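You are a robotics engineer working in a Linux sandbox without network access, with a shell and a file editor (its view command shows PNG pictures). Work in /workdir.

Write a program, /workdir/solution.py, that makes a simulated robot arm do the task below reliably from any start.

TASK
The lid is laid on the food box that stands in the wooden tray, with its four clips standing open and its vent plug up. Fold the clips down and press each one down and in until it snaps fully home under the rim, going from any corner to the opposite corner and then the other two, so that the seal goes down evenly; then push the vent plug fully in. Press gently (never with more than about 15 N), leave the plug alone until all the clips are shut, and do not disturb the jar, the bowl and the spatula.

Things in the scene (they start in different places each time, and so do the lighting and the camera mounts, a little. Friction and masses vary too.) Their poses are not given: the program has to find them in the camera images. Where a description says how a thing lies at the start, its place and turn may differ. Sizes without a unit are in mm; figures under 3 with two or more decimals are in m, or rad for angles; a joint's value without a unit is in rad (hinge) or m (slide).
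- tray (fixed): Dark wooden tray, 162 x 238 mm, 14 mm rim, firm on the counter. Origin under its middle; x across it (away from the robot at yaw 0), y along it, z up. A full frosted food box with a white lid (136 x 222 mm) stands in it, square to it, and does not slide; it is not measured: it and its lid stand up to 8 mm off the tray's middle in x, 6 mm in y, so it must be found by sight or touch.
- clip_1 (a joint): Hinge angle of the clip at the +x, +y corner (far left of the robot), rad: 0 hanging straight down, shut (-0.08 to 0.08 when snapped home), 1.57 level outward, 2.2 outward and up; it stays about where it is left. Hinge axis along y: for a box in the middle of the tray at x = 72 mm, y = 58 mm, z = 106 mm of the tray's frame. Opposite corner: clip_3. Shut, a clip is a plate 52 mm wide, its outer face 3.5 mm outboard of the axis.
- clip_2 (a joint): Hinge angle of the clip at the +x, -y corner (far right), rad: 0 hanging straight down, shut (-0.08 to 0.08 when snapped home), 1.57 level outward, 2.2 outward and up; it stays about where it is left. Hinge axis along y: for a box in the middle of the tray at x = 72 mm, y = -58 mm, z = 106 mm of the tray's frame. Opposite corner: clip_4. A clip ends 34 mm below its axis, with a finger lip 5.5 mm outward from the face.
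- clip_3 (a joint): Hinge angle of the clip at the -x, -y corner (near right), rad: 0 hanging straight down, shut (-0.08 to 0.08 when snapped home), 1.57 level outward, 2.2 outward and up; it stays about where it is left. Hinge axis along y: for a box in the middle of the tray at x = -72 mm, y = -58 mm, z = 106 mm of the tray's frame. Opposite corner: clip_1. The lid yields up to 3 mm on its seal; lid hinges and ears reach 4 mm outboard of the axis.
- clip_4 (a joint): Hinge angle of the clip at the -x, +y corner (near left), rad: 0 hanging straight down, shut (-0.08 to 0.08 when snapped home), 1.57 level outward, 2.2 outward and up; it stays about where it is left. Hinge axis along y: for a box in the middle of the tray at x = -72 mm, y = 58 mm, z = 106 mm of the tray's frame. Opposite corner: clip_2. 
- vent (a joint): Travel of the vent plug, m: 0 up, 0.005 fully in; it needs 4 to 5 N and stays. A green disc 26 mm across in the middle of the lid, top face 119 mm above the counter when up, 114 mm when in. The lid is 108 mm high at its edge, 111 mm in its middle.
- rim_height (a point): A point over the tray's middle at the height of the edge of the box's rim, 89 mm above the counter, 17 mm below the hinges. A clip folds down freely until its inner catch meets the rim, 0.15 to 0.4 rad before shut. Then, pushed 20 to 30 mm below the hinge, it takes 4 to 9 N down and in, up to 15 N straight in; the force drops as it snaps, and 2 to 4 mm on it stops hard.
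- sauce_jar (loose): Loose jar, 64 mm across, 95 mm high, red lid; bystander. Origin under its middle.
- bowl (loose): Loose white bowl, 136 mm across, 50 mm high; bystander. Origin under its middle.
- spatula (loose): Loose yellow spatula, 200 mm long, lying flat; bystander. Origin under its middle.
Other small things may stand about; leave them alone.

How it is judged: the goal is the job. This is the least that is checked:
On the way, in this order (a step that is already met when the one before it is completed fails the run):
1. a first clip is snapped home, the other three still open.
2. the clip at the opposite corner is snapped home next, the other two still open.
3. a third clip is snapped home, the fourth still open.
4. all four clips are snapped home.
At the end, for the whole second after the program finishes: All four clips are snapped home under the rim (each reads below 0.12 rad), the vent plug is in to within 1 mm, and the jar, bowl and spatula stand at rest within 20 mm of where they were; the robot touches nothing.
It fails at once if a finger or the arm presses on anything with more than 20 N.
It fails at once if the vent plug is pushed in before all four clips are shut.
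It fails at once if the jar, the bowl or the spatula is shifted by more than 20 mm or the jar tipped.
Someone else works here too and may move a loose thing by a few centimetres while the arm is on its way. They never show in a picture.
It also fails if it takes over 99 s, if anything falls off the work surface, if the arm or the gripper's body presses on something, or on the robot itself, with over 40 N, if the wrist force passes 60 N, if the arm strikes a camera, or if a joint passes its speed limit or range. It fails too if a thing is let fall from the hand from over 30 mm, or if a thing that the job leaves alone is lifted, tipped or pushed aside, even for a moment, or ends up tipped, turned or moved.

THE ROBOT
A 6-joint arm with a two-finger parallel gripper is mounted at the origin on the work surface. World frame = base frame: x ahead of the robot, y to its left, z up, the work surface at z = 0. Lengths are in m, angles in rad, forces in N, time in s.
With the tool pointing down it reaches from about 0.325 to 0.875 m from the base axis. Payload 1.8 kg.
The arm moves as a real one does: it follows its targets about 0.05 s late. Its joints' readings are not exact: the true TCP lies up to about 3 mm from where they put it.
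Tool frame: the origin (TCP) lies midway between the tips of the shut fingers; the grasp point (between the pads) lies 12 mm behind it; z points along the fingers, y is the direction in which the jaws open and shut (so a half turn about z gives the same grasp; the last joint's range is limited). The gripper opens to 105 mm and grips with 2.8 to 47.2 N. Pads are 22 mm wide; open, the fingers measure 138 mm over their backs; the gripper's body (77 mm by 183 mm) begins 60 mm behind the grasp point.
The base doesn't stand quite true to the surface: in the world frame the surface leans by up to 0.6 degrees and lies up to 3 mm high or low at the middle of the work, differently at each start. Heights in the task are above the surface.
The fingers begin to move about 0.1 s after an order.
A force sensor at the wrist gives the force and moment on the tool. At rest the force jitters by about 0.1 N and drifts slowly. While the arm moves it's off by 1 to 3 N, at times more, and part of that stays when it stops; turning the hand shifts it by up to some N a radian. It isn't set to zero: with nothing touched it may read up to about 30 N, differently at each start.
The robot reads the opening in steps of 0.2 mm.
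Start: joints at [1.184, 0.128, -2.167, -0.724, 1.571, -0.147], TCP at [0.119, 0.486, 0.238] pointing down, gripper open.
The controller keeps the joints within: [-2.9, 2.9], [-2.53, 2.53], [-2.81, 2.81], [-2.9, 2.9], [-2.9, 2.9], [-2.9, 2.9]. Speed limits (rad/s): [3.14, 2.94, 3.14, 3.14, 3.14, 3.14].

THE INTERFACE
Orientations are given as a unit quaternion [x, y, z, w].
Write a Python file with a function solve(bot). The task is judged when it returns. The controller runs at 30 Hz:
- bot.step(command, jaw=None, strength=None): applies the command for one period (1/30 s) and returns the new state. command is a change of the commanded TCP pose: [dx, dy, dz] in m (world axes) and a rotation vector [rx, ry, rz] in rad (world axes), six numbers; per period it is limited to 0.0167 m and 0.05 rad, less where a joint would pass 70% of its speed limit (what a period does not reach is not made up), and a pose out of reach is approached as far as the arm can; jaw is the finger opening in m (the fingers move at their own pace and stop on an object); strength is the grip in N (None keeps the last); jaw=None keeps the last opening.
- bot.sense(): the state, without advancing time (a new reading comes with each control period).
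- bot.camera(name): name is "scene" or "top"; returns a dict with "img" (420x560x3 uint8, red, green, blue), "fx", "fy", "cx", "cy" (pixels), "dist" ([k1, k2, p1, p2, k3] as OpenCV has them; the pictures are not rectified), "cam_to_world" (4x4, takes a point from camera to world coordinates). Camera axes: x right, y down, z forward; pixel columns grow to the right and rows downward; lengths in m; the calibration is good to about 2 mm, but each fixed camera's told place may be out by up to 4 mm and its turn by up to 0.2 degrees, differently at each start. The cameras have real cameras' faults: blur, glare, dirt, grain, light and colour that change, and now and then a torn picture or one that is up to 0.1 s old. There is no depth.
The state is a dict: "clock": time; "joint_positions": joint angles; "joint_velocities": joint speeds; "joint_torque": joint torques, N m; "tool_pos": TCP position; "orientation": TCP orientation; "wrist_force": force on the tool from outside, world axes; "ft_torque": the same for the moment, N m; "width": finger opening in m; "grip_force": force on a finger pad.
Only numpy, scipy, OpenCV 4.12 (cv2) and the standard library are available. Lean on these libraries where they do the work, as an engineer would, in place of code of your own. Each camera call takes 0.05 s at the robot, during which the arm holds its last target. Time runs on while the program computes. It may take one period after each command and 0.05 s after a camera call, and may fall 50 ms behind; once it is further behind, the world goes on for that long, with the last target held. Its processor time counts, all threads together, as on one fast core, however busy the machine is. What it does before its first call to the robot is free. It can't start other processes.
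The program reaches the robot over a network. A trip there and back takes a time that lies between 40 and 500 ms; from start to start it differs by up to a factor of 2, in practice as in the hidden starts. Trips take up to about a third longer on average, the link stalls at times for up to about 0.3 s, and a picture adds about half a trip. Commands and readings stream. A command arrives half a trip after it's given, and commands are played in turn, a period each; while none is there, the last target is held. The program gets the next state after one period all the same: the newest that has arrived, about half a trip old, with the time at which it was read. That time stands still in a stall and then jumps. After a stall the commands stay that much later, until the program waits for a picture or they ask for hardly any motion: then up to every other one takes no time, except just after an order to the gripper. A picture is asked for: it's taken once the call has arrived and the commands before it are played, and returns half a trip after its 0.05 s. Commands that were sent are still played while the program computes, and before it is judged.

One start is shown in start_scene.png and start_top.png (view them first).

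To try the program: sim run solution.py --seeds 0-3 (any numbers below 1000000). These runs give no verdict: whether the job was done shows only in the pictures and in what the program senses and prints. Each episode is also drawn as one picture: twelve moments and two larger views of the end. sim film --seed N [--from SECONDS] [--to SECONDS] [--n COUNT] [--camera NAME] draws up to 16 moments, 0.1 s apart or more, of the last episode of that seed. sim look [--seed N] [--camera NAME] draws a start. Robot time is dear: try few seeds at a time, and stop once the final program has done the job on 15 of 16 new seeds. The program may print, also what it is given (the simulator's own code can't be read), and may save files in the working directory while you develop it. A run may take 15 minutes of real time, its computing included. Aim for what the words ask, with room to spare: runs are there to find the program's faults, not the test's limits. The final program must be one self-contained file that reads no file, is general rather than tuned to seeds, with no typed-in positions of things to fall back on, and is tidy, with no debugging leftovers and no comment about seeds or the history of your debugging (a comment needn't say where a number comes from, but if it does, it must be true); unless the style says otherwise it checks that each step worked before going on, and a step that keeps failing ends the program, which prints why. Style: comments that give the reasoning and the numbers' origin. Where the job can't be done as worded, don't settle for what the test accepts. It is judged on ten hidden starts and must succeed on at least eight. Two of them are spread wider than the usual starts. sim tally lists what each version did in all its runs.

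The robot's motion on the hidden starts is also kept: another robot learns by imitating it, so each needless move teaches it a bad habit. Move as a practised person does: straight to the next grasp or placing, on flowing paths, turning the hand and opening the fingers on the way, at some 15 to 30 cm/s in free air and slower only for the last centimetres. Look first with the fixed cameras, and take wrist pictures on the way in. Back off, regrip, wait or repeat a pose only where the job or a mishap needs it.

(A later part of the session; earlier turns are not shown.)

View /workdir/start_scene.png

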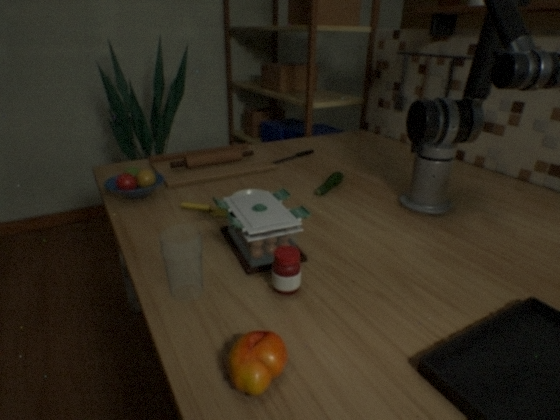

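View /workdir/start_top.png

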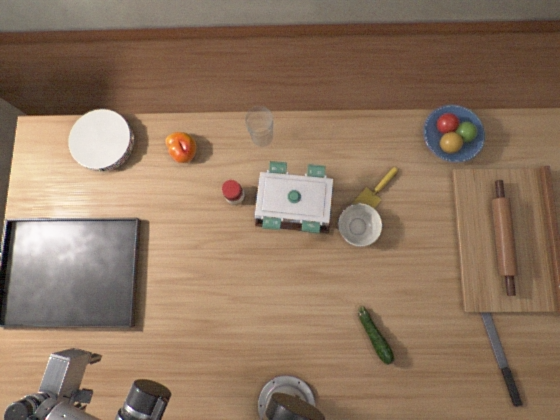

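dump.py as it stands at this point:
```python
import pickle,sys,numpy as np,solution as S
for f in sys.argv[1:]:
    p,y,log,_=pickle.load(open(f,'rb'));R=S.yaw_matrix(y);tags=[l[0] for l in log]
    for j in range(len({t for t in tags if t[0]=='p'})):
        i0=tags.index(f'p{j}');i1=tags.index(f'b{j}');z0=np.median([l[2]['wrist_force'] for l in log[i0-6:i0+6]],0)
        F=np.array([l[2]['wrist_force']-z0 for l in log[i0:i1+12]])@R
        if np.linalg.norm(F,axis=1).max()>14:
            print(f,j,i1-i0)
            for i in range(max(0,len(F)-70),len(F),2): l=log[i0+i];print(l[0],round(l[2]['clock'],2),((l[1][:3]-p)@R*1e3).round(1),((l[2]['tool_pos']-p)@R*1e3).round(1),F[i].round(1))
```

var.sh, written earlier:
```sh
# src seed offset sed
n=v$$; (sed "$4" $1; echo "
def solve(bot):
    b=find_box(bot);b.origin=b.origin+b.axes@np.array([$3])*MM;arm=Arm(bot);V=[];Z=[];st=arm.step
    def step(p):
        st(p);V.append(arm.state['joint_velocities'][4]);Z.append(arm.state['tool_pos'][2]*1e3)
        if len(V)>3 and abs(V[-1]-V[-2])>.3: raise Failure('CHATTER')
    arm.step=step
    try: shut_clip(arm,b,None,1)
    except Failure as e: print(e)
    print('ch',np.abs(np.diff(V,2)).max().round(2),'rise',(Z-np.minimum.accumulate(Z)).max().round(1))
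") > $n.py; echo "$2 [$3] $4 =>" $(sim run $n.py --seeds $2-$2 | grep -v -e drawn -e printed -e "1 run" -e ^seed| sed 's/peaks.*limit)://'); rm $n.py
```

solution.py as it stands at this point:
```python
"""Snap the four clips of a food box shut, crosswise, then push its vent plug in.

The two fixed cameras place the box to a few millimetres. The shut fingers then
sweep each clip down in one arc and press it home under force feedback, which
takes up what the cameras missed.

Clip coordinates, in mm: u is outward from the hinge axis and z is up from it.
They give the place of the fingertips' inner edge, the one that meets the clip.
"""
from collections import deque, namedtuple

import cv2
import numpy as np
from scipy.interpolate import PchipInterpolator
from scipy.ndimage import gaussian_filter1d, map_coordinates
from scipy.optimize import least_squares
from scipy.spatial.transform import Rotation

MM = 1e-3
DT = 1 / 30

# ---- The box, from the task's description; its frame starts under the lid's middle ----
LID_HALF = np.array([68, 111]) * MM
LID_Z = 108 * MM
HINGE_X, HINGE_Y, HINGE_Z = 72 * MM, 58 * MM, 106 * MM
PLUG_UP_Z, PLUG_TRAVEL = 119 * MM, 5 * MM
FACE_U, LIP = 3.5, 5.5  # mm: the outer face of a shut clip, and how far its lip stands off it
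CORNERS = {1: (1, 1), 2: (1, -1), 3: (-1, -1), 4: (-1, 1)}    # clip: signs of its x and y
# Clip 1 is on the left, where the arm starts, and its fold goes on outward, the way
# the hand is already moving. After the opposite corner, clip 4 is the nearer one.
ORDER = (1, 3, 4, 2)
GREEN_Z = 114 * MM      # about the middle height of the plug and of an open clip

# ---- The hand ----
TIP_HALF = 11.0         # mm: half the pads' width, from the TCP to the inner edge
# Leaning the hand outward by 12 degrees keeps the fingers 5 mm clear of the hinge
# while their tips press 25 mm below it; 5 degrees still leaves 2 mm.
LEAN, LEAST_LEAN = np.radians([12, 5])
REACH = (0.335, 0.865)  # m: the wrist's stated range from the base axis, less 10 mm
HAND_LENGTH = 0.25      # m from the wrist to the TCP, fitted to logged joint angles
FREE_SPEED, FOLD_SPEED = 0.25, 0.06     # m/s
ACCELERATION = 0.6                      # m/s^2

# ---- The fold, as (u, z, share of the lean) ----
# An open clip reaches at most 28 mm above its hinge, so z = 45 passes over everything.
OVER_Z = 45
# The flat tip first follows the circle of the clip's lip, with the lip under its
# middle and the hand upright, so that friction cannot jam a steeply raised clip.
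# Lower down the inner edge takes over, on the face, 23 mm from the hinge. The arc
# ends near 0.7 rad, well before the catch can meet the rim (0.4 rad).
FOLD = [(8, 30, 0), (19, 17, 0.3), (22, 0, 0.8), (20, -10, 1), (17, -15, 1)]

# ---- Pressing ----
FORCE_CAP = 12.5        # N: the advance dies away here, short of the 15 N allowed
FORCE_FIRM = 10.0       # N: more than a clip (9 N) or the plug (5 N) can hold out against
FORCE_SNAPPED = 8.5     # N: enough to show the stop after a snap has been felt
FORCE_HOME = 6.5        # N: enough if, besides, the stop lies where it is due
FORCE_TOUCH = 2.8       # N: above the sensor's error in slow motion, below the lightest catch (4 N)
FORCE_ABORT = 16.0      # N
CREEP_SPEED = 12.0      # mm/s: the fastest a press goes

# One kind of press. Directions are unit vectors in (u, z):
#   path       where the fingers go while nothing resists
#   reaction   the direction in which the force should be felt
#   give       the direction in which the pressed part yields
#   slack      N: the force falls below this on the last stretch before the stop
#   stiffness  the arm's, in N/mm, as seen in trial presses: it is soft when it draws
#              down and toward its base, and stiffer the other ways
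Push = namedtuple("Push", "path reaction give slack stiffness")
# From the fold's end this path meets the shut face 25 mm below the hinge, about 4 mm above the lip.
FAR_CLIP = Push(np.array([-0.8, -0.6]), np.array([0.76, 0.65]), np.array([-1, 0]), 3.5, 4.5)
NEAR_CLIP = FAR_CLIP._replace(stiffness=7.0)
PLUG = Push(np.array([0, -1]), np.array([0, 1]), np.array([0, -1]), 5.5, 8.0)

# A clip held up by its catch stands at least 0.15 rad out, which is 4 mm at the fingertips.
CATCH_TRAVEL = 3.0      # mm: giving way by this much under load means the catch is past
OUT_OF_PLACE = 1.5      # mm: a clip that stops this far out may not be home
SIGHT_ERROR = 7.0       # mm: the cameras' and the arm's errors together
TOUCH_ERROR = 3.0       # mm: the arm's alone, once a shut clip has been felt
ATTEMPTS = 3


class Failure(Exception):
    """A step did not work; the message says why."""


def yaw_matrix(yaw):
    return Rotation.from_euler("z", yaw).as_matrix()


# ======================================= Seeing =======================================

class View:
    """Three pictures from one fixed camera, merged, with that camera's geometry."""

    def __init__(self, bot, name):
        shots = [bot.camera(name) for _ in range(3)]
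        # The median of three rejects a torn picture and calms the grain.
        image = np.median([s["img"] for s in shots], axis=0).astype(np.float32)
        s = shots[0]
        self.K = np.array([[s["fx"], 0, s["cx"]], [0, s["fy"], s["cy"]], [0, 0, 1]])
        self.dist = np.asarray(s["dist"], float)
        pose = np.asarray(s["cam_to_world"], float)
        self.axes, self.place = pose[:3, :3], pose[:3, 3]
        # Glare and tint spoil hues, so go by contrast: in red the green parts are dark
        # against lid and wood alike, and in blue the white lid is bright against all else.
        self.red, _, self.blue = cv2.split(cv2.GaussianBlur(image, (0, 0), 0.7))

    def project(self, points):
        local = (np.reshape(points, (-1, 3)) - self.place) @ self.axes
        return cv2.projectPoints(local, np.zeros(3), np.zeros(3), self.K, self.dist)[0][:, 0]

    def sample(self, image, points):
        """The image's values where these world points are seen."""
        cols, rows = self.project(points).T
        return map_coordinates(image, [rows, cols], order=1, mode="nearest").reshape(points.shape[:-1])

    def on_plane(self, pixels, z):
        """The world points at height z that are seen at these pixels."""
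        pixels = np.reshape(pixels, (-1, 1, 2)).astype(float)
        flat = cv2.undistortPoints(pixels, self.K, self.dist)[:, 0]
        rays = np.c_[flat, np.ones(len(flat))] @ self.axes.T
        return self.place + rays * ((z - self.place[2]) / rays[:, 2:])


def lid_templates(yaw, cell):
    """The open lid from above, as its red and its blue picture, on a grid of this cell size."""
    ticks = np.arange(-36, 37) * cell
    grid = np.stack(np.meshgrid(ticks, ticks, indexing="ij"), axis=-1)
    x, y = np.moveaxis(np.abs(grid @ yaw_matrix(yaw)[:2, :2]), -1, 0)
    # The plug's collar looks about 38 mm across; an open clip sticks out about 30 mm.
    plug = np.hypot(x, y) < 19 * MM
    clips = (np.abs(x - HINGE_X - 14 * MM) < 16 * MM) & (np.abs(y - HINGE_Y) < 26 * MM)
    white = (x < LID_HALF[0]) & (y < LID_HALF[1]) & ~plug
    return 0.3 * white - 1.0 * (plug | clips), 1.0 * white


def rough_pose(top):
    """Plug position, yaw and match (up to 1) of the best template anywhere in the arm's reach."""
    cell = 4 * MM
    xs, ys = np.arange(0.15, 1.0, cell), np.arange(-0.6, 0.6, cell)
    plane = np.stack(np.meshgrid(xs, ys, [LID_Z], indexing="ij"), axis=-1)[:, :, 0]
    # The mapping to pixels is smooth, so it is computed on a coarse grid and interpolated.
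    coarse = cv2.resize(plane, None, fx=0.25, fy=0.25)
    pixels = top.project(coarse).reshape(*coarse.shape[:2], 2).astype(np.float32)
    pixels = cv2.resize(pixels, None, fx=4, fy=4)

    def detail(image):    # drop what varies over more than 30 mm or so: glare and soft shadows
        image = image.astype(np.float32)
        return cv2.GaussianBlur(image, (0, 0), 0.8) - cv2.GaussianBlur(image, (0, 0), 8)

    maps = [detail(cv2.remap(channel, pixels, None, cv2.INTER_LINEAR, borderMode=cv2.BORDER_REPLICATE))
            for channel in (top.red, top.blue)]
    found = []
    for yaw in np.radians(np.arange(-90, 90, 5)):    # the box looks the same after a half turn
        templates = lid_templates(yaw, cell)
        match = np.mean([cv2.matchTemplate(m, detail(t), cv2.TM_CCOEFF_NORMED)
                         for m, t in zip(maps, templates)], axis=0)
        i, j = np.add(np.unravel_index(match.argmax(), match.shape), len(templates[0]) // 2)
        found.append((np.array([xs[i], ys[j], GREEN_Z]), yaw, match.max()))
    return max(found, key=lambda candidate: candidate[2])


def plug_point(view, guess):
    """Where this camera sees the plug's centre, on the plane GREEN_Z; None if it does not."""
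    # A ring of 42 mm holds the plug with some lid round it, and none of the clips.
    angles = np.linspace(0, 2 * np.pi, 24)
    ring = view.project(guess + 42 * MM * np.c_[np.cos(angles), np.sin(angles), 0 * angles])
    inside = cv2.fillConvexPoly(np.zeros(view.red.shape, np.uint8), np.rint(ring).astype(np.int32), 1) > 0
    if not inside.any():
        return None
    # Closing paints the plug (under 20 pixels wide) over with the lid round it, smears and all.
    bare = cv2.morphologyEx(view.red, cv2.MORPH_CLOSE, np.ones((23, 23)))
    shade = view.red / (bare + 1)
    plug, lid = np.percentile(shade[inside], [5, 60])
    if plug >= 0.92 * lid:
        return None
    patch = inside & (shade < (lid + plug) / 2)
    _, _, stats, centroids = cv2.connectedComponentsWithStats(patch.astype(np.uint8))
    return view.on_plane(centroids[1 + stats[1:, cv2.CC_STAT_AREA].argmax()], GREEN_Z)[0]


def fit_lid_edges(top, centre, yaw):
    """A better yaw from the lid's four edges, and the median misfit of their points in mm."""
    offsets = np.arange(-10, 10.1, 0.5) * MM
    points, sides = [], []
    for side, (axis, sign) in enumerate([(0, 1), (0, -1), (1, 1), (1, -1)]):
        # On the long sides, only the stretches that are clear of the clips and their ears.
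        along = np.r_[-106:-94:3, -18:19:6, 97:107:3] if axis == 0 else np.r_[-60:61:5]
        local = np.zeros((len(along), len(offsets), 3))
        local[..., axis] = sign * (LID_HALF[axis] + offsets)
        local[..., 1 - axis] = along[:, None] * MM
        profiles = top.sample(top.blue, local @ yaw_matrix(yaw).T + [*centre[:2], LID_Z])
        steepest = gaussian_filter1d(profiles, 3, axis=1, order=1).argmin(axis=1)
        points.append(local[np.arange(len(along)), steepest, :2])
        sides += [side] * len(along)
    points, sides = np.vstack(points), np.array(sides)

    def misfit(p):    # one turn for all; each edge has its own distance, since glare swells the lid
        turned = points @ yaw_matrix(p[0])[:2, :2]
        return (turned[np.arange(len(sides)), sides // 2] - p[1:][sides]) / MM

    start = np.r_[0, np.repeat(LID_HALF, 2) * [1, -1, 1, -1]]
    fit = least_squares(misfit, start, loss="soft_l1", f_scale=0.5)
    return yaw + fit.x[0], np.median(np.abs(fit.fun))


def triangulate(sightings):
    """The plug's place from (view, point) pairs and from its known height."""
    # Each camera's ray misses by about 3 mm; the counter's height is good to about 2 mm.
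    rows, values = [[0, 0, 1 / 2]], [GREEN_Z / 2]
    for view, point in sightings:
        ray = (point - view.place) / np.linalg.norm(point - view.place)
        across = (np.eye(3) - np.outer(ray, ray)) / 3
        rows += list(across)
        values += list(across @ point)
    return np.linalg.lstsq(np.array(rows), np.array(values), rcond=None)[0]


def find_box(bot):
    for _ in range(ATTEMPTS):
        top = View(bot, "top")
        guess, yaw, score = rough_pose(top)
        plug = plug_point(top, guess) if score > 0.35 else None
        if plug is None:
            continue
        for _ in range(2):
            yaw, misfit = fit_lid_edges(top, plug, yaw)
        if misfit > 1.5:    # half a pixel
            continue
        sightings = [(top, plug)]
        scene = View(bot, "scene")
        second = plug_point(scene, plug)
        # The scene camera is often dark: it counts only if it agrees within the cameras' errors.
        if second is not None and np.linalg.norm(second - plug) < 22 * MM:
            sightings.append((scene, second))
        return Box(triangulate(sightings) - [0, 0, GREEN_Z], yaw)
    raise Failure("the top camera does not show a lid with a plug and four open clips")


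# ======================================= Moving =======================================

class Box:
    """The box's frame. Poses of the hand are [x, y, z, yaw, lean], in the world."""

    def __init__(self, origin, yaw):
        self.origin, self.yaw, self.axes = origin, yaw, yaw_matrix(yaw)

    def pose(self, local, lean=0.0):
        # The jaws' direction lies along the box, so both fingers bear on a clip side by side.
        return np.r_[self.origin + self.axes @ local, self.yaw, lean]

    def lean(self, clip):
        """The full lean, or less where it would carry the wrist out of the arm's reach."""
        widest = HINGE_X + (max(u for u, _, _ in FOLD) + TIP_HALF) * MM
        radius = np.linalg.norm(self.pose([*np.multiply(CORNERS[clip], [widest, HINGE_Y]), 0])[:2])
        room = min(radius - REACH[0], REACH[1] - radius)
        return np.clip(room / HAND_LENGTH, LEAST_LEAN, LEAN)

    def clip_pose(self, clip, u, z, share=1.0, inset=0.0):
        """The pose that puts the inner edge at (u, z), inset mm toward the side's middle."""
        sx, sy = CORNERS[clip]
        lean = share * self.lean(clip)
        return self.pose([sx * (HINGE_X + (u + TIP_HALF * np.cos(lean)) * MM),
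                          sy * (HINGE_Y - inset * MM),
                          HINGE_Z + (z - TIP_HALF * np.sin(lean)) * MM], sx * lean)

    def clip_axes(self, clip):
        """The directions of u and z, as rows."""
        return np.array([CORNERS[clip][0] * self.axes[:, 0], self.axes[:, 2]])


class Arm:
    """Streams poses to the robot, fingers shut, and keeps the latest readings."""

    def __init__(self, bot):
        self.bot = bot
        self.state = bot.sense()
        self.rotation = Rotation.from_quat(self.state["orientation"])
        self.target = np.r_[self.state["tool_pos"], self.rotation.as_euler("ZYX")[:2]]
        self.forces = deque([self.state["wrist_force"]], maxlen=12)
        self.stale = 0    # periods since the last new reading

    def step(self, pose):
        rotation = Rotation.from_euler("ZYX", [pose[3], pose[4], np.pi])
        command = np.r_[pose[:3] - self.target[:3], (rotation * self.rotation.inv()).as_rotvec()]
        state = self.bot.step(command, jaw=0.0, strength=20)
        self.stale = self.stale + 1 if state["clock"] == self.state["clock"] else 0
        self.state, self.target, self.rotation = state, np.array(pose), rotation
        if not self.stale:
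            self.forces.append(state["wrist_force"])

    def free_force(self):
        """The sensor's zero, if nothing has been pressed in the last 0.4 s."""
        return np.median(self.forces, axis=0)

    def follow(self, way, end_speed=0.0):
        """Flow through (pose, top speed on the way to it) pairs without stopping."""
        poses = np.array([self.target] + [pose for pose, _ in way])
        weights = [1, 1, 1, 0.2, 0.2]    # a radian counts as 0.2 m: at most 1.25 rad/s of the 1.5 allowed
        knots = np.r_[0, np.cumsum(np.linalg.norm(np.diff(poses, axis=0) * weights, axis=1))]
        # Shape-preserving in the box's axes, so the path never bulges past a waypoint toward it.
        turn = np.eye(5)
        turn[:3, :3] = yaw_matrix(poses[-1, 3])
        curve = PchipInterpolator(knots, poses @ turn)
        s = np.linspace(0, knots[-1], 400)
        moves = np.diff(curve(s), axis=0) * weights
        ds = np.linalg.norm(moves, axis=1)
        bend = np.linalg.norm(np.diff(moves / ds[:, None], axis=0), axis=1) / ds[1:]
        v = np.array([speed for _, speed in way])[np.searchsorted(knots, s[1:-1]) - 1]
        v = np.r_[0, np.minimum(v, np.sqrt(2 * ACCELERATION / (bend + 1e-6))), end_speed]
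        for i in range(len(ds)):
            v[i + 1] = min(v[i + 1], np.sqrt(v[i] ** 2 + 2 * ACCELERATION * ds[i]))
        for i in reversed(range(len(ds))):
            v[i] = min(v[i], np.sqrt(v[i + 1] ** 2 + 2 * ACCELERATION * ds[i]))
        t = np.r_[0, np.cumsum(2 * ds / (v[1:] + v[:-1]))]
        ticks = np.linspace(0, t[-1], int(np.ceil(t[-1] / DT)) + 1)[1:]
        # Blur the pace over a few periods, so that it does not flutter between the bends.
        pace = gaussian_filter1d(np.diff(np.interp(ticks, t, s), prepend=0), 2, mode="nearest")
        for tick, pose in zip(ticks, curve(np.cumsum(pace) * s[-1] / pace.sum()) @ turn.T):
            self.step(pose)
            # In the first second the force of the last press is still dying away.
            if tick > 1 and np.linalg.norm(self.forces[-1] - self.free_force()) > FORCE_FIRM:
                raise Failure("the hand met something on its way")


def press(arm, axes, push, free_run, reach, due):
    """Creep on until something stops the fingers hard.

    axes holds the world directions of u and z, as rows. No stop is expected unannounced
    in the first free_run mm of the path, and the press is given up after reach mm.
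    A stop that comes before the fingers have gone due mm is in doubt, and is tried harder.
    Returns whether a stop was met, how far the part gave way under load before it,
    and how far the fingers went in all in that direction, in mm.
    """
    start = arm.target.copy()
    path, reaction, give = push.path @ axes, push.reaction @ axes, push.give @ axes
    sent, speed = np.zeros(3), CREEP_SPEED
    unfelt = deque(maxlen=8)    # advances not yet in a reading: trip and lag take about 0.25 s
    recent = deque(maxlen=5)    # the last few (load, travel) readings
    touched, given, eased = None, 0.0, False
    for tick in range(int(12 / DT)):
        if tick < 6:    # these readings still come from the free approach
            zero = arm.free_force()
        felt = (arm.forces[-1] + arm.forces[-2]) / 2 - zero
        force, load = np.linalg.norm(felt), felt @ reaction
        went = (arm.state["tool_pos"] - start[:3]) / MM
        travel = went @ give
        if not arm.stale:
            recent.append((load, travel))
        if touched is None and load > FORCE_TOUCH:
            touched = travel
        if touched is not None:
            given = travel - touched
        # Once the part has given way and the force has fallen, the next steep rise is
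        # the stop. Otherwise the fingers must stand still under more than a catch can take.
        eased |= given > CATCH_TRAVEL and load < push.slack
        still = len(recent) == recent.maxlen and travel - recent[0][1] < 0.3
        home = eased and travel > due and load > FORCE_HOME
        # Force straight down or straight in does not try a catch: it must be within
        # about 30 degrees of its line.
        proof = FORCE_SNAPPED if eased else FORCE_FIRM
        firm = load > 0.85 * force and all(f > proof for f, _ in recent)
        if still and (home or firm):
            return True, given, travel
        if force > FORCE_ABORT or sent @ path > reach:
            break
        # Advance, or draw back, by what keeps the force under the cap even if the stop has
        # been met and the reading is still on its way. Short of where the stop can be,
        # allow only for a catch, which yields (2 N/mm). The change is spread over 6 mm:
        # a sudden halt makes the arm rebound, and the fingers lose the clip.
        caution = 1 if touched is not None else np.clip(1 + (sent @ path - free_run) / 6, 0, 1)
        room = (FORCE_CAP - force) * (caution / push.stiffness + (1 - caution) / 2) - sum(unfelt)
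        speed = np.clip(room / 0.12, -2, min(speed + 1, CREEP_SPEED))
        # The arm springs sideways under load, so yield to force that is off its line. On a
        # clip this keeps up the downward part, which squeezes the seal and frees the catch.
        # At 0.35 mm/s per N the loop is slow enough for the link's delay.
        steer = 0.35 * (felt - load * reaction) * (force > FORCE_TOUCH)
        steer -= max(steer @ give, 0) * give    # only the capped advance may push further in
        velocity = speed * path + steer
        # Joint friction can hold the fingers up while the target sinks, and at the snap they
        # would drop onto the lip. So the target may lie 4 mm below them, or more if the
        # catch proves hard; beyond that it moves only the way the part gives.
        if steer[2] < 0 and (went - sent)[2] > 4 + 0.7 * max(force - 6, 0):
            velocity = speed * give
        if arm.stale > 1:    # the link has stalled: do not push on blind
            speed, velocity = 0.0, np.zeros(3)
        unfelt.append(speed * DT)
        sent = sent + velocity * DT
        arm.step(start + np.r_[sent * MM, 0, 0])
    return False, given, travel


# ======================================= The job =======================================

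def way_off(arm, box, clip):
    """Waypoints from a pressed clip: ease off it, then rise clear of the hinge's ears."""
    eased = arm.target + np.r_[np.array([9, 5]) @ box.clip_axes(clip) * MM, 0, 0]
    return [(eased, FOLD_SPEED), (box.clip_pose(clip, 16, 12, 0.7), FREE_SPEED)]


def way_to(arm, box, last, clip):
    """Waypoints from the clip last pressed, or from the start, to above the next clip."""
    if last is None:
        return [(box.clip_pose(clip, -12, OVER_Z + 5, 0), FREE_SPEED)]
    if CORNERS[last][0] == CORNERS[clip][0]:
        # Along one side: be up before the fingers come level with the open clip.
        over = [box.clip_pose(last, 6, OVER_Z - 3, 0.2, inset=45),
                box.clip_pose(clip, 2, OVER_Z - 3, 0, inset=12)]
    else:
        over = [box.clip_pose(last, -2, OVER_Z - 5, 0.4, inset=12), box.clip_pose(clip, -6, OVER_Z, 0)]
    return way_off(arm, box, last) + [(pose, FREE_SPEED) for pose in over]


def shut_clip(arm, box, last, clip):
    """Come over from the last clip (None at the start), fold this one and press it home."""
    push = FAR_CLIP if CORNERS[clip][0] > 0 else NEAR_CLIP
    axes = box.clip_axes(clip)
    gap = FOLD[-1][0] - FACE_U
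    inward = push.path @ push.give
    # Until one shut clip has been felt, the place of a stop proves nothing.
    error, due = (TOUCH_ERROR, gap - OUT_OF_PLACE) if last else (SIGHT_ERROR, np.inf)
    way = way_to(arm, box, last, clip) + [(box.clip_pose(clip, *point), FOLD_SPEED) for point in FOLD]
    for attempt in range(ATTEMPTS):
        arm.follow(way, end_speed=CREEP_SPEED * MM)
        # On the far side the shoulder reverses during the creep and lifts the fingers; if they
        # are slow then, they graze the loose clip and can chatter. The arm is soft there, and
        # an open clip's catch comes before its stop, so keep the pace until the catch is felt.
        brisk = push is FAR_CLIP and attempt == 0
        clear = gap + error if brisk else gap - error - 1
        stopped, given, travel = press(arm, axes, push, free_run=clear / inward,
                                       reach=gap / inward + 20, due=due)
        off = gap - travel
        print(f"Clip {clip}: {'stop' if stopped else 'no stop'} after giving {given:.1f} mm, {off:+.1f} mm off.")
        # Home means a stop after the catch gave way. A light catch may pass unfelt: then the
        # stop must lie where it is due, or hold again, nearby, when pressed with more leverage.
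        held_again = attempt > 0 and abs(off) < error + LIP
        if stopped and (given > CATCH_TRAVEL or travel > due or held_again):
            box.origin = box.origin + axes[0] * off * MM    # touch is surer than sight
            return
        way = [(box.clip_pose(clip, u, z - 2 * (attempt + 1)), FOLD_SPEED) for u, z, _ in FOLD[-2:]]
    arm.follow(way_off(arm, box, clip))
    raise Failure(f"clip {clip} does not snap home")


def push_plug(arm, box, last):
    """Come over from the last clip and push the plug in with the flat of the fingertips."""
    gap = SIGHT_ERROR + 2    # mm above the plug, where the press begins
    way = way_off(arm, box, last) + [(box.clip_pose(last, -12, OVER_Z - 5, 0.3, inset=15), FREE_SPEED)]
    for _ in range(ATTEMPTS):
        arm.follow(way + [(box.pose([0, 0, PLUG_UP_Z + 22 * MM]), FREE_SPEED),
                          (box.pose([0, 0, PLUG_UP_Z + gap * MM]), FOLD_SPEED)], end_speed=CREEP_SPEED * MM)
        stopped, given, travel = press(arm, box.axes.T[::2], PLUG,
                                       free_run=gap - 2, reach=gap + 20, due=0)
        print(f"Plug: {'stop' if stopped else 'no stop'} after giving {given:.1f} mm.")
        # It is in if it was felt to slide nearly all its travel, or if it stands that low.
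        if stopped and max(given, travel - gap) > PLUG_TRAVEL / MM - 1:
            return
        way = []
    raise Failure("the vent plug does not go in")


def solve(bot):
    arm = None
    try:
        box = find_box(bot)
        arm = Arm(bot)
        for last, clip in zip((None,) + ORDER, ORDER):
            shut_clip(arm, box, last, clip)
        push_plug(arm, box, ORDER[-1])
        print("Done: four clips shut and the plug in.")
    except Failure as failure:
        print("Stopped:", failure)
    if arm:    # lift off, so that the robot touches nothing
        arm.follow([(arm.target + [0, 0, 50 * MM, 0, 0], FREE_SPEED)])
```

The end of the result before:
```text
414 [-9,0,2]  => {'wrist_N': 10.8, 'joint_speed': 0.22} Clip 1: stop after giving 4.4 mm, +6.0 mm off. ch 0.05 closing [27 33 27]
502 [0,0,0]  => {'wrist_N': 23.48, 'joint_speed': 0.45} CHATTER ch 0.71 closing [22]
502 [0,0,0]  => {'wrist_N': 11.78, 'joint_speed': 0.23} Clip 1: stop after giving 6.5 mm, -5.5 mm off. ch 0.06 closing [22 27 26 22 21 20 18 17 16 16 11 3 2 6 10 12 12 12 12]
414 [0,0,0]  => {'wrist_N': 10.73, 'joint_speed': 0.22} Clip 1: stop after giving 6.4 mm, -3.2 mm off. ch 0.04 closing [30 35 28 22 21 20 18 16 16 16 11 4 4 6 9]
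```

```bash
cd /workdir; sh var.sh solution.py 502 0,0,0 "s/(20, -10, 1), (17, -15, 1)/(22, -11, 1), (16, -15.5, 1)/" & sh var.sh solution.py 502 0,0,0 "s/CREEP_SPEED = 12.0/CREEP_SPEED = 16.0/; s/caution) \/ 2)/caution) \/ 1.5)/" & sh var.sh solution.py 414 0,0,0 "s/CREEP_SPEED = 12.0/CREEP_SPEED = 16.0/; s/caution) \/ 2)/caution) \/ 1.5)/" & sh var.sh solution.py 306 -6,0,3 "s/CREEP_SPEED = 12.0/CREEP_SPEED = 16.0/; s/caution) \/ 2)/caution) \/ 1.5)/" & wait
```

```text
502 [0,0,0] s/(20, -10, 1), (17, -15, 1)/(22, -11, 1), (16, -15.5, 1)/ => {'wrist_N': 11.54, 'joint_speed': 0.23} Clip 1: stop after giving 6.5 mm, -5.5 mm off. ch 0.07 closing [34 46 67 26 1 0 1 5 9 11 7 11 16 15 14 13 13 12 12]
502 [0,0,0] s/CREEP_SPEED = 12.0/CREEP_SPEED = 16.0/; s/caution) \/ 2)/caution) \/ 1.5)/ => {'wrist_N': 12.01, 'joint_speed': 0.23} Clip 1: stop after giving 6.6 mm, -5.5 mm off. ch 0.06 closing [23 29 31 28 26 25 23 22 19 10 6 7 12 14 15]
306 [-6,0,3] s/CREEP_SPEED = 12.0/CREEP_SPEED = 16.0/; s/caution) \/ 2)/caution) \/ 1.5)/ => {'wrist_N': 10.24, 'joint_speed': 0.22} Clip 1: stop after giving 4.5 mm, +5.4 mm off. ch 0.07 closing [17 22 27 25]
414 [0,0,0] s/CREEP_SPEED = 12.0/CREEP_SPEED = 16.0/; s/caution) \/ 2)/caution) \/ 1.5)/ => {'wrist_N': 13.63, 'joint_speed': 0.22} Clip 1: stop after giving 6.7 mm, -3.2 mm off. ch 0.04 closing [30 38 34 28 26 25 22 21 21 13 8]
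```

```bash
cd /workdir; python3 - <<'E'
s=open('solution.py').read()
def r(a,b):
    global s
    assert a in s,a
    s=s.replace(a,b)
r("CREEP_SPEED = 12.0      # mm/s: the fastest a press goes\n","")
r('''#              down and toward its base, and stiffer the other ways
''','''#              down and toward its base, and stiffer the other ways
#   yielding   N/mm: what to allow for instead where only a catch, which gives, can be met
#   speed      mm/s: the fastest the press goes
''')
r('give slack stiffness"','give slack stiffness yielding speed"')
r("np.array([-1, 0]), 3.5, 4.5)","np.array([-1, 0]),\n                slack=3.5, stiffness=4.5, yielding=1.6, speed=15.0)")
r("_replace(stiffness=7.0)","_replace(stiffness=7.0, yielding=3.0, speed=12.0)")
r("np.array([0, -1]), 5.5, 8.0)","np.array([0, -1]),\n            slack=5.5, stiffness=8.0, yielding=3.0, speed=12.0)")
r("allow only for a catch, which yields (2 N/mm). The","allow only for a catch, which yields. The")
r("(1 - caution) / 2)","(1 - caution) / push.yielding)")
r("np.zeros(3), CREEP_SPEED","np.zeros(3), push.speed");r("speed + 1, CREEP_SPEED","speed + 1, push.speed")
r("arm.follow(way, end_speed=CREEP_SPEED * MM)","arm.follow(way, end_speed=push.speed * MM)")
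r("end_speed=CREEP_SPEED * MM","end_speed=PLUG.speed * MM")
open('solution.py','w').write(s)
E
mv data/r_* old/ 2>/dev/null; cat solution.py devtail.py > dev.py; sim run dev.py --seeds 502-502 & sim run dev.py --seeds 512-512; wait; python3 plot.py data/r_*; python3 dump.py data/r_*
```

View /workdir/pics/plot.png

```text
seed 512: ran (37.96 s, 0.06 s of it while the program computed)
  peaks (forces smoothed over 0.04 s; joint_speed as a share of its limit): {'wrist_N': 12.49, 'joint_speed': 0.57}
  printed:
    Clip 1: stop after giving 5.8 mm, +0.3 mm off.
    Clip 3: stop after giving 5.8 mm, -1.1 mm off.
    Clip 4: stop after giving 4.0 mm, -0.2 mm off.
    Clip 2: stop after giving 5.6 mm, -1.2 mm off.
    Plug: stop after giving 5.1 mm.
    Done: four clips shut and the plug in.
    data/r_487_204.pkl 11.0 [ 0.4871  0.205  -0.001 ]
seed 512 drawn, picture: /workdir/pics/film_138_512.png
1 run
seed 502: ran (37.4 s, 0.06 s of it while the program computed)
  peaks (forces smoothed over 0.04 s; joint_speed as a share of its limit): {'wrist_N': 12.61, 'joint_speed': 0.43}
  printed:
    Clip 1: stop after giving 6.5 mm, -5.5 mm off.
    Clip 3: stop after giving 5.2 mm, -0.5 mm off.
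    Clip 4: stop after giving 3.9 mm, -0.9 mm off.
    Clip 2: stop after giving 5.5 mm, -1.9 mm off.
    Plug: stop after giving 5.1 mm.
    Done: four clips shut and the plug in.
    data/r_621_-4.pkl 17.5 [ 0.6211 -0.0047 -0.0008]
seed 502 drawn, picture: /workdir/pics/film_139_502.png
1 run
```

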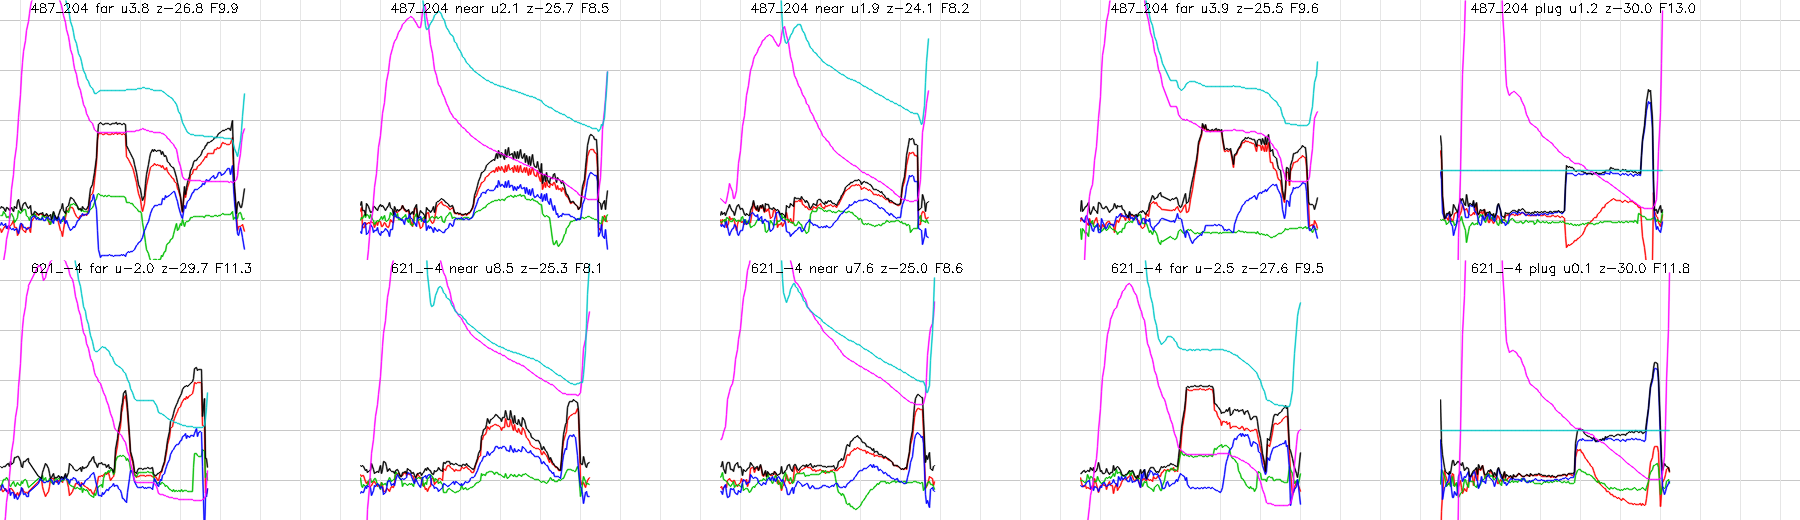

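```bash
cd /workdir; sim run solution.py --seeds 600-615 > final.txt; grep -v -e drawn -e printed final.txt | sed "s/  peaks.*limit)://; s/ stop after giving/ /; s/^ *//; s/, 0.0. s of it[^)]*//" | tr '\n' ' ' | sed 's/seed /\nseed /g'; echo
python3 - <<'E'
import re,cv2,numpy as np
fs=re.findall(r'picture: (\S+)',open('/workdir/final.txt').read())
ims=[cv2.resize(cv2.imread(f)[835:1010,760:1000],None,fx=2,fy=2,interpolation=cv2.INTER_CUBIC) for f in fs]
cv2.imwrite('/workdir/pics/ends.png',np.vstack([np.hstack(ims[r*4:r*4+4]) for r in range(4)]))
E
sed -n 40,85p solution.py; sed -n '/^def press/,/^def way_off/p' solution.py; sim tally solution.py | tail -8
```

View /workdir/pics/ends.png

```text

seed 600: ran (39.49 s) {'wrist_N': 16.21, 'joint_speed': 0.48} Clip 1:  4.7 mm, +4.0 mm off. Clip 3:  5.6 mm, -0.8 mm off. Clip 4:  4.2 mm, -0.3 mm off. Clip 2:  5.0 mm, -1.3 mm off. Plug:  5.1 mm. Done: four clips shut and the plug in. 
seed 601: ran (40.19 s) {'wrist_N': 15.76, 'joint_speed': 0.43} Clip 1:  5.3 mm, +4.2 mm off. Clip 3:  6.9 mm, +0.2 mm off. Clip 4:  5.3 mm, -1.3 mm off. Clip 2:  7.0 mm, -2.7 mm off. Plug:  5.1 mm. Done: four clips shut and the plug in. 
seed 602: ran (41.13 s) {'wrist_N': 14.68, 'joint_speed': 0.42} Clip 1:  5.7 mm, +3.6 mm off. Clip 3:  6.6 mm, -0.7 mm off. Clip 4:  4.9 mm, -0.5 mm off. Clip 2:  5.6 mm, -1.3 mm off. Plug:  5.1 mm. Done: four clips shut and the plug in. 
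seed 603: ran (40.16 s) {'wrist_N': 12.51, 'joint_speed': 0.53} Clip 1:  5.8 mm, -0.3 mm off. Clip 3:  5.2 mm, -0.6 mm off. Clip 4:  3.9 mm, -0.5 mm off. Clip 2:  5.2 mm, -1.4 mm off. Plug:  5.1 mm. Done: four clips shut and the plug in. 
seed 604: ran (40.83 s) {'wrist_N': 13.36, 'joint_speed': 0.53} Clip 1:  5.5 mm, +0.6 mm off. Clip 3:  6.5 mm, -0.3 mm off. Clip 4:  5.1 mm, -0.4 mm off. Clip 2:  5.9 mm, -1.4 mm off. Plug:  5.0 mm. Done: four clips shut and the plug in. 
seed 605: ran (40.83 s) {'wrist_N': 14.14, 'joint_speed': 0.42} Clip 1:  7.3 mm, -1.1 mm off. Clip 3:  6.1 mm, -1.2 mm off. Clip 4:  4.4 mm, -0.3 mm off. Clip 2:  5.9 mm, -1.5 mm off. Plug:  5.1 mm. Done: four clips shut and the plug in. 
seed 606: ran (39.52 s) {'wrist_N': 10.44, 'joint_speed': 0.45} Clip 1:  6.6 mm, -0.9 mm off. Clip 3:  5.9 mm, -0.6 mm off. Clip 4:  4.5 mm, -0.8 mm off. Clip 2:  5.5 mm, -2.0 mm off. Plug:  5.1 mm. Done: four clips shut and the plug in. 
seed 607: ran (41.26 s) {'wrist_N': 13.12, 'joint_speed': 0.42} Clip 1:  5.5 mm, +1.5 mm off. Clip 3:  6.3 mm, -0.7 mm off. Clip 4:  4.7 mm, -0.0 mm off. Clip 2:  5.3 mm, -1.0 mm off. Plug:  5.1 mm. Done: four clips shut and the plug in. 
seed 608: ran (39.8 s) {'wrist_N': 13.2, 'joint_speed': 0.46} Clip 1:  7.7 mm, -3.0 mm off. Clip 3:  5.9 mm, -0.9 mm off. Clip 4:  4.1 mm, -0.7 mm off. Clip 2:  5.9 mm, -1.8 mm off. Plug:  5.1 mm. Done: four clips shut and the plug in. 
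seed 609: ran (45.12 s) {'wrist_N': 14.18, 'joint_speed': 0.41} Clip 1:  6.8 mm, -2.0 mm off. Clip 3:  6.4 mm, -0.6 mm off. Clip 4:  4.6 mm, -0.5 mm off. Clip 2:  6.5 mm, -1.5 mm off. Plug:  5.0 mm. Done: four clips shut and the plug in. 
seed 610: ran (37.64 s) {'wrist_N': 10.75, 'joint_speed': 0.62} Clip 1:  5.7 mm, -1.3 mm off. Clip 3:  5.6 mm, -0.4 mm off. Clip 4:  4.2 mm, -0.8 mm off. Clip 2:  5.2 mm, -1.8 mm off. Plug:  5.1 mm. Done: four clips shut and the plug in. 
seed 611: ran (39.37 s) {'wrist_N': 11.57, 'joint_speed': 0.5} Clip 1:  6.7 mm, -3.1 mm off. Clip 3:  5.8 mm, -0.8 mm off. Clip 4:  4.1 mm, -0.7 mm off. Clip 2:  5.9 mm, -2.0 mm off. Plug:  5.1 mm. Done: four clips shut and the plug in. 
seed 612: ran (35.71 s) {'wrist_N': 13.66, 'joint_speed': 0.59} Clip 1:  6.0 mm, +1.3 mm off. Clip 3:  6.5 mm, -1.4 mm off. Clip 4:  4.5 mm, +0.2 mm off. Clip 2:  5.8 mm, -0.8 mm off. Plug:  4.9 mm. Done: four clips shut and the plug in. 
seed 613: ran (43.77 s) {'wrist_N': 12.28, 'joint_speed': 0.43} Clip 1:  6.2 mm, -1.3 mm off. Clip 3:  5.9 mm, -0.7 mm off. Clip 4:  4.4 mm, -0.7 mm off. Clip 2:  5.4 mm, -1.8 mm off. Plug:  5.1 mm. Done: four clips shut and the plug in. 
seed 614: ran (38.63 s) {'wrist_N': 11.8, 'joint_speed': 0.44} Clip 1:  6.2 mm, -2.0 mm off. Clip 3:  5.7 mm, -0.8 mm off. Clip 4:  4.0 mm, -0.2 mm off. Clip 2:  5.6 mm, -1.0 mm off. Plug:  5.0 mm. Done: four clips shut and the plug in. 
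seed 615: ran (37.43 s) {'wrist_N': 11.55, 'joint_speed': 0.52} Clip 1:  6.3 mm, -0.3 mm off. Clip 3:  5.9 mm, -0.7 mm off. Clip 4:  4.2 mm, -0.6 mm off. Clip 2:  5.7 mm, -1.9 mm off. Plug:  5.1 mm. Done: four clips shut and the plug in. 16 run 
HAND_LENGTH = 0.25      # m from the wrist to the TCP, fitted to logged joint angles
FREE_SPEED, FOLD_SPEED = 0.25, 0.06     # m/s
ACCELERATION = 0.6                      # m/s^2

# ---- The fold, as (u, z, share of the lean) ----
# An open clip reaches at most 28 mm above its hinge, so z = 45 passes over everything.
OVER_Z = 45
# The flat tip first follows the circle of the clip's lip, with the lip under its
# middle and the hand upright, so that friction cannot jam a steeply raised clip.
# Lower down the inner edge takes over, on the face, 23 mm from the hinge. The arc
# ends near 0.7 rad, well before the catch can meet the rim (0.4 rad).
FOLD = [(8, 30, 0), (19, 17, 0.3), (22, 0, 0.8), (20, -10, 1), (17, -15, 1)]

# ---- Pressing ----
FORCE_CAP = 12.5        # N: the advance dies away here, short of the 15 N allowed
FORCE_FIRM = 10.0       # N: more than a clip (9 N) or the plug (5 N) can hold out against
FORCE_SNAPPED = 8.5     # N: enough to show the stop after a snap has been felt
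FORCE_HOME = 6.5        # N: enough if, besides, the stop lies where it is due
FORCE_TOUCH = 2.8       # N: above the sensor's error in slow motion, below the lightest catch (4 N)
FORCE_ABORT = 16.0      # N

# One kind of press. Directions are unit vectors in (u, z):
#   path       where the fingers go while nothing resists
#   reaction   the direction in which the force should be felt
#   give       the direction in which the pressed part yields
#   slack      N: the force falls below this on the last stretch before the stop
#   stiffness  the arm's, in N/mm, as seen in trial presses: it is soft when it draws
#              down and toward its base, and stiffer the other ways
#   yielding   N/mm: what to allow for instead where only a catch, which gives, can be met
#   speed      mm/s: the fastest the press goes
Push = namedtuple("Push", "path reaction give slack stiffness yielding speed")
# From the fold's end this path meets the shut face 25 mm below the hinge, about 4 mm above the lip.
FAR_CLIP = Push(np.array([-0.8, -0.6]), np.array([0.76, 0.65]), np.array([-1, 0]),
                slack=3.5, stiffness=4.5, yielding=1.6, speed=15.0)
NEAR_CLIP = FAR_CLIP._replace(stiffness=7.0, yielding=3.0, speed=12.0)
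PLUG = Push(np.array([0, -1]), np.array([0, 1]), np.array([0, -1]),
            slack=5.5, stiffness=8.0, yielding=3.0, speed=12.0)

# A clip held up by its catch stands at least 0.15 rad out, which is 4 mm at the fingertips.
CATCH_TRAVEL = 3.0      # mm: giving way by this much under load means the catch is past
OUT_OF_PLACE = 1.5      # mm: a clip that stops this far out may not be home
SIGHT_ERROR = 7.0       # mm: the cameras' and the arm's errors together
TOUCH_ERROR = 3.0       # mm: the arm's alone, once a shut clip has been felt
ATTEMPTS = 3


def press(arm, axes, push, free_run, reach, due):
    """Creep on until something stops the fingers hard.

    axes holds the world directions of u and z, as rows. No stop is expected unannounced
    in the first free_run mm of the path, and the press is given up after reach mm.
    A stop that comes before the fingers have gone due mm is in doubt, and is tried harder.
    Returns whether a stop was met, how far the part gave way under load before it,
    and how far the fingers went in all in that direction, in mm.
    """
    start = arm.target.copy()
    path, reaction, give = push.path @ axes, push.reaction @ axes, push.give @ axes
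    sent, speed = np.zeros(3), push.speed
    unfelt = deque(maxlen=8)    # advances not yet in a reading: trip and lag take about 0.25 s
    recent = deque(maxlen=5)    # the last few (load, travel) readings
    touched, given, eased = None, 0.0, False
    for tick in range(int(12 / DT)):
        if tick < 6:    # these readings still come from the free approach
            zero = arm.free_force()
        felt = (arm.forces[-1] + arm.forces[-2]) / 2 - zero
        force, load = np.linalg.norm(felt), felt @ reaction
        went = (arm.state["tool_pos"] - start[:3]) / MM
        travel = went @ give
        if not arm.stale:
            recent.append((load, travel))
        if touched is None and load > FORCE_TOUCH:
            touched = travel
        if touched is not None:
            given = travel - touched
        # Once the part has given way and the force has fallen, the next steep rise is
        # the stop. Otherwise the fingers must stand still under more than a catch can take.
        eased |= given > CATCH_TRAVEL and load < push.slack
        still = len(recent) == recent.maxlen and travel - recent[0][1] < 0.3
        home = eased and travel > due and load > FORCE_HOME
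        # Force straight down or straight in does not try a catch: it must be within
        # about 30 degrees of its line.
        proof = FORCE_SNAPPED if eased else FORCE_FIRM
        firm = load > 0.85 * force and all(f > proof for f, _ in recent)
        if still and (home or firm):
            return True, given, travel
        if force > FORCE_ABORT or sent @ path > reach:
            break
        # Advance, or draw back, by what keeps the force under the cap even if the stop has
        # been met and the reading is still on its way. Short of where the stop can be,
        # allow only for a catch, which yields. The change is spread over 6 mm:
        # a sudden halt makes the arm rebound, and the fingers lose the clip.
        caution = 1 if touched is not None else np.clip(1 + (sent @ path - free_run) / 6, 0, 1)
        room = (FORCE_CAP - force) * (caution / push.stiffness + (1 - caution) / push.yielding) - sum(unfelt)
        speed = np.clip(room / 0.12, -2, min(speed + 1, push.speed))
        # The arm springs sideways under load, so yield to force that is off its line. On a
        # clip this keeps up the downward part, which squeezes the seal and frees the catch.
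        # At 0.35 mm/s per N the loop is slow enough for the link's delay.
        steer = 0.35 * (felt - load * reaction) * (force > FORCE_TOUCH)
        steer -= max(steer @ give, 0) * give    # only the capped advance may push further in
        velocity = speed * path + steer
        # Joint friction can hold the fingers up while the target sinks, and at the snap they
        # would drop onto the lip. So the target may lie 4 mm below them, or more if the
        # catch proves hard; beyond that it moves only the way the part gives.
        if steer[2] < 0 and (went - sent)[2] > 4 + 0.7 * max(force - 6, 0):
            velocity = speed * give
        if arm.stale > 1:    # the link has stalled: do not push on blind
            speed, velocity = 0.0, np.zeros(3)
        unfelt.append(speed * DT)
        sent = sent + velocity * DT
        arm.step(start + np.r_[sent * MM, 0, 0])
    return False, given, travel


# ======================================= The job =======================================

def way_off(arm, box, clip):
version 47, v31363.py: 1 runs, on seeds 414; peak wrist force 11 N, highest fall 0 mm, largest shift of a thing to be left alone 0 mm
version 48, v31360.py: 1 runs, on seeds 502; peak wrist force 24 N, highest fall 0 mm, largest shift of a thing to be left alone 0 mm
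version 49, v31362.py: 2 runs, on seeds 414,502; peak wrist force 12 N, highest fall 0 mm, largest shift of a thing to be left alone 0 mm
version 50, v1318.py: 1 runs, on seeds 502; peak wrist force 12 N, highest fall 0 mm, largest shift of a thing to be left alone 0 mm
version 51, v1320.py: 2 runs, on seeds 414,502; peak wrist force 14 N, highest fall 0 mm, largest shift of a thing to be left alone 0 mm
version 52, v1321.py: 1 runs, on seeds 306; peak wrist force 10 N, highest fall 0 mm, largest shift of a thing to be left alone 0 mm
version 53, dev.py: 2 runs, on seeds 502,512; peak wrist force 13 N, highest fall 0 mm, largest shift of a thing to be left alone 0 mm
version 54, solution.py as it stands: 16 runs, on seeds 600-615; peak wrist force 16 N, highest fall 0 mm, largest shift of a thing to be left alone 0 mm
```

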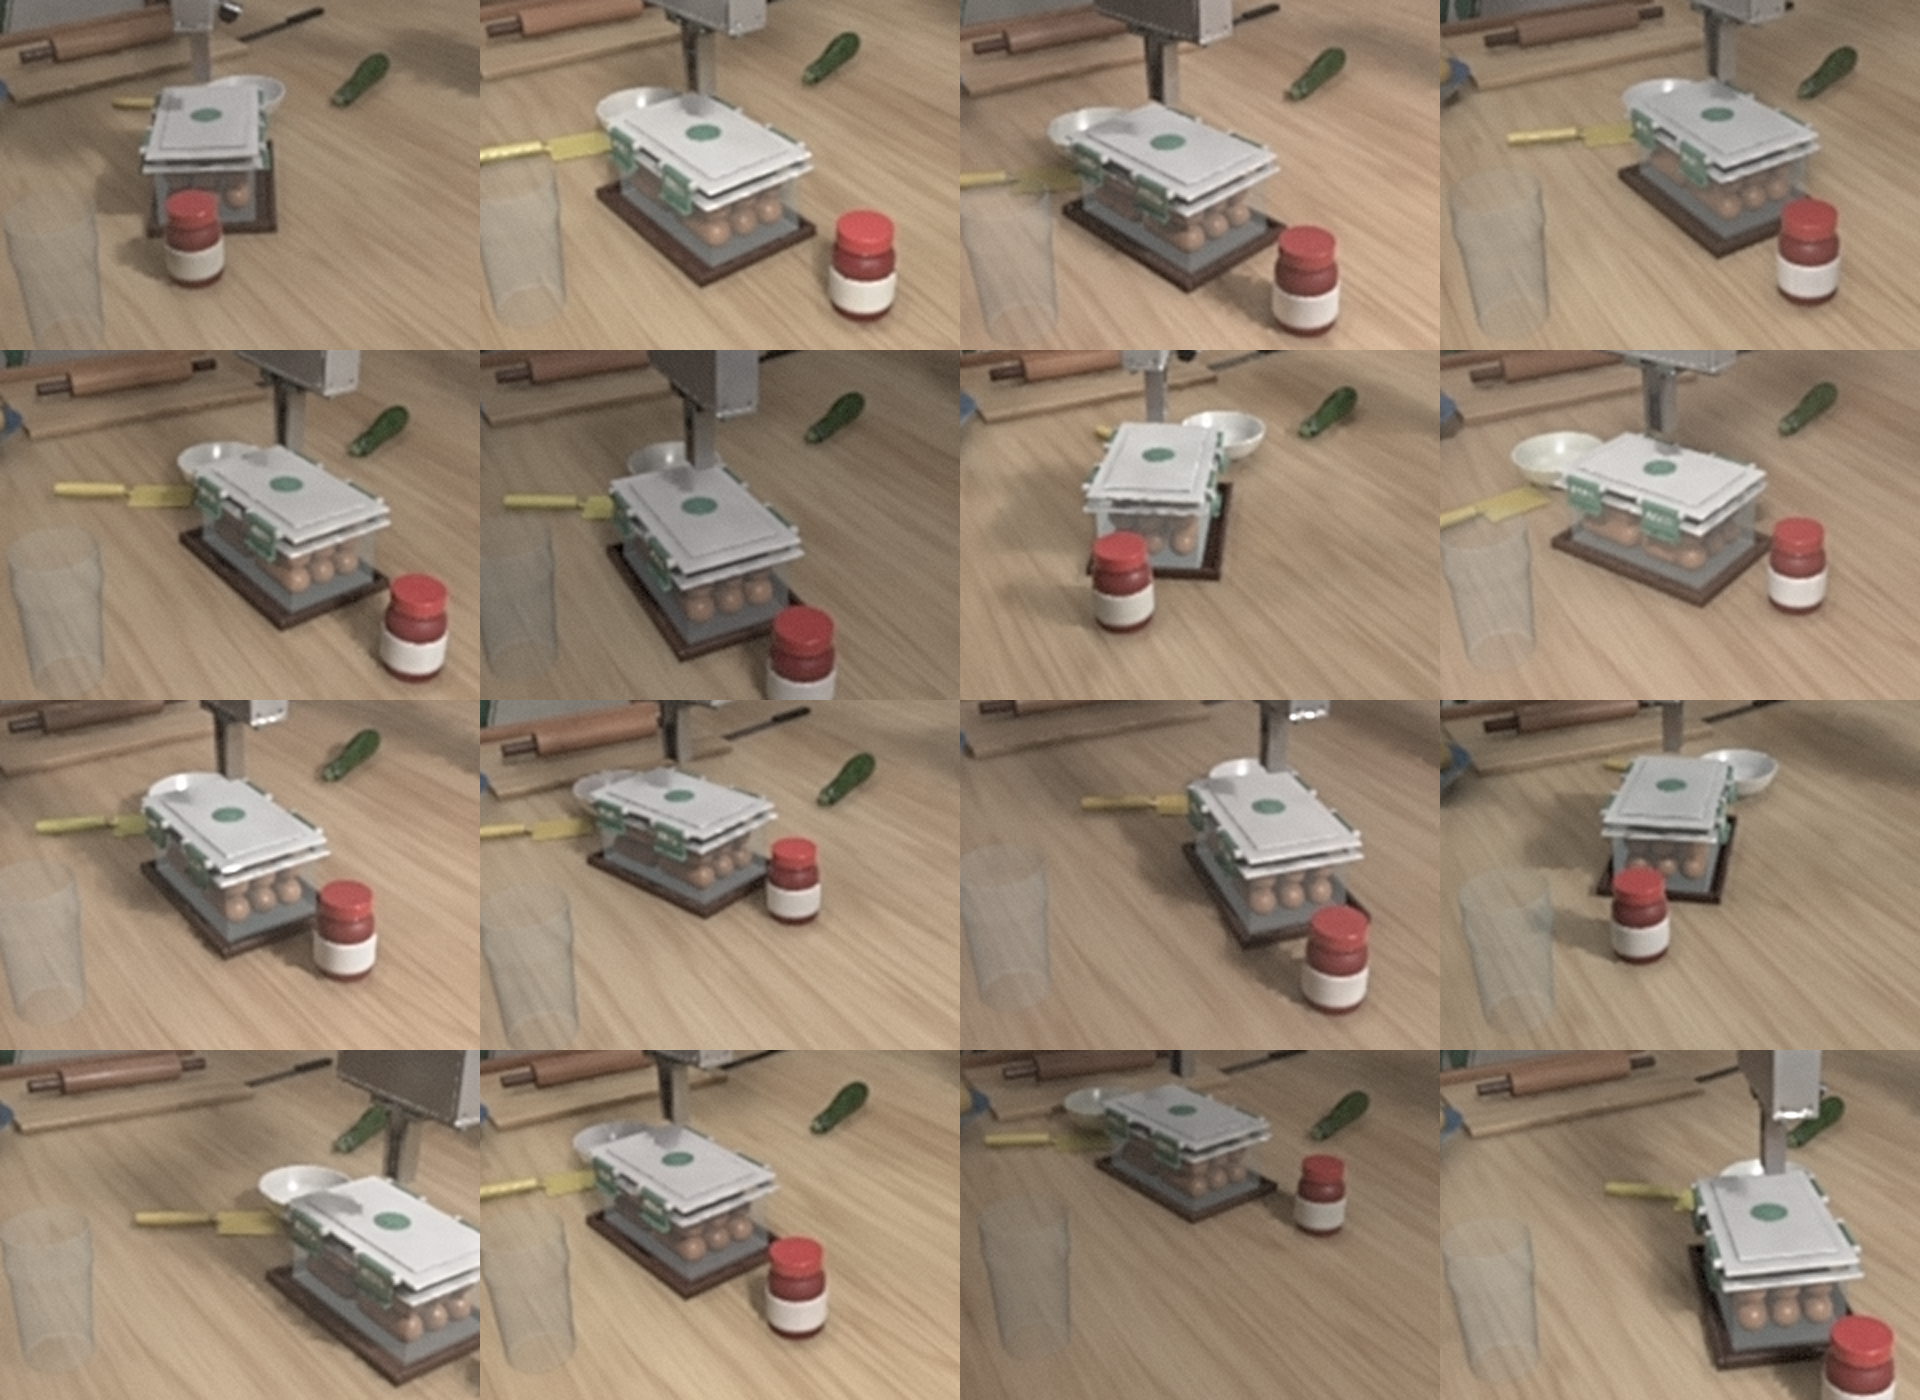

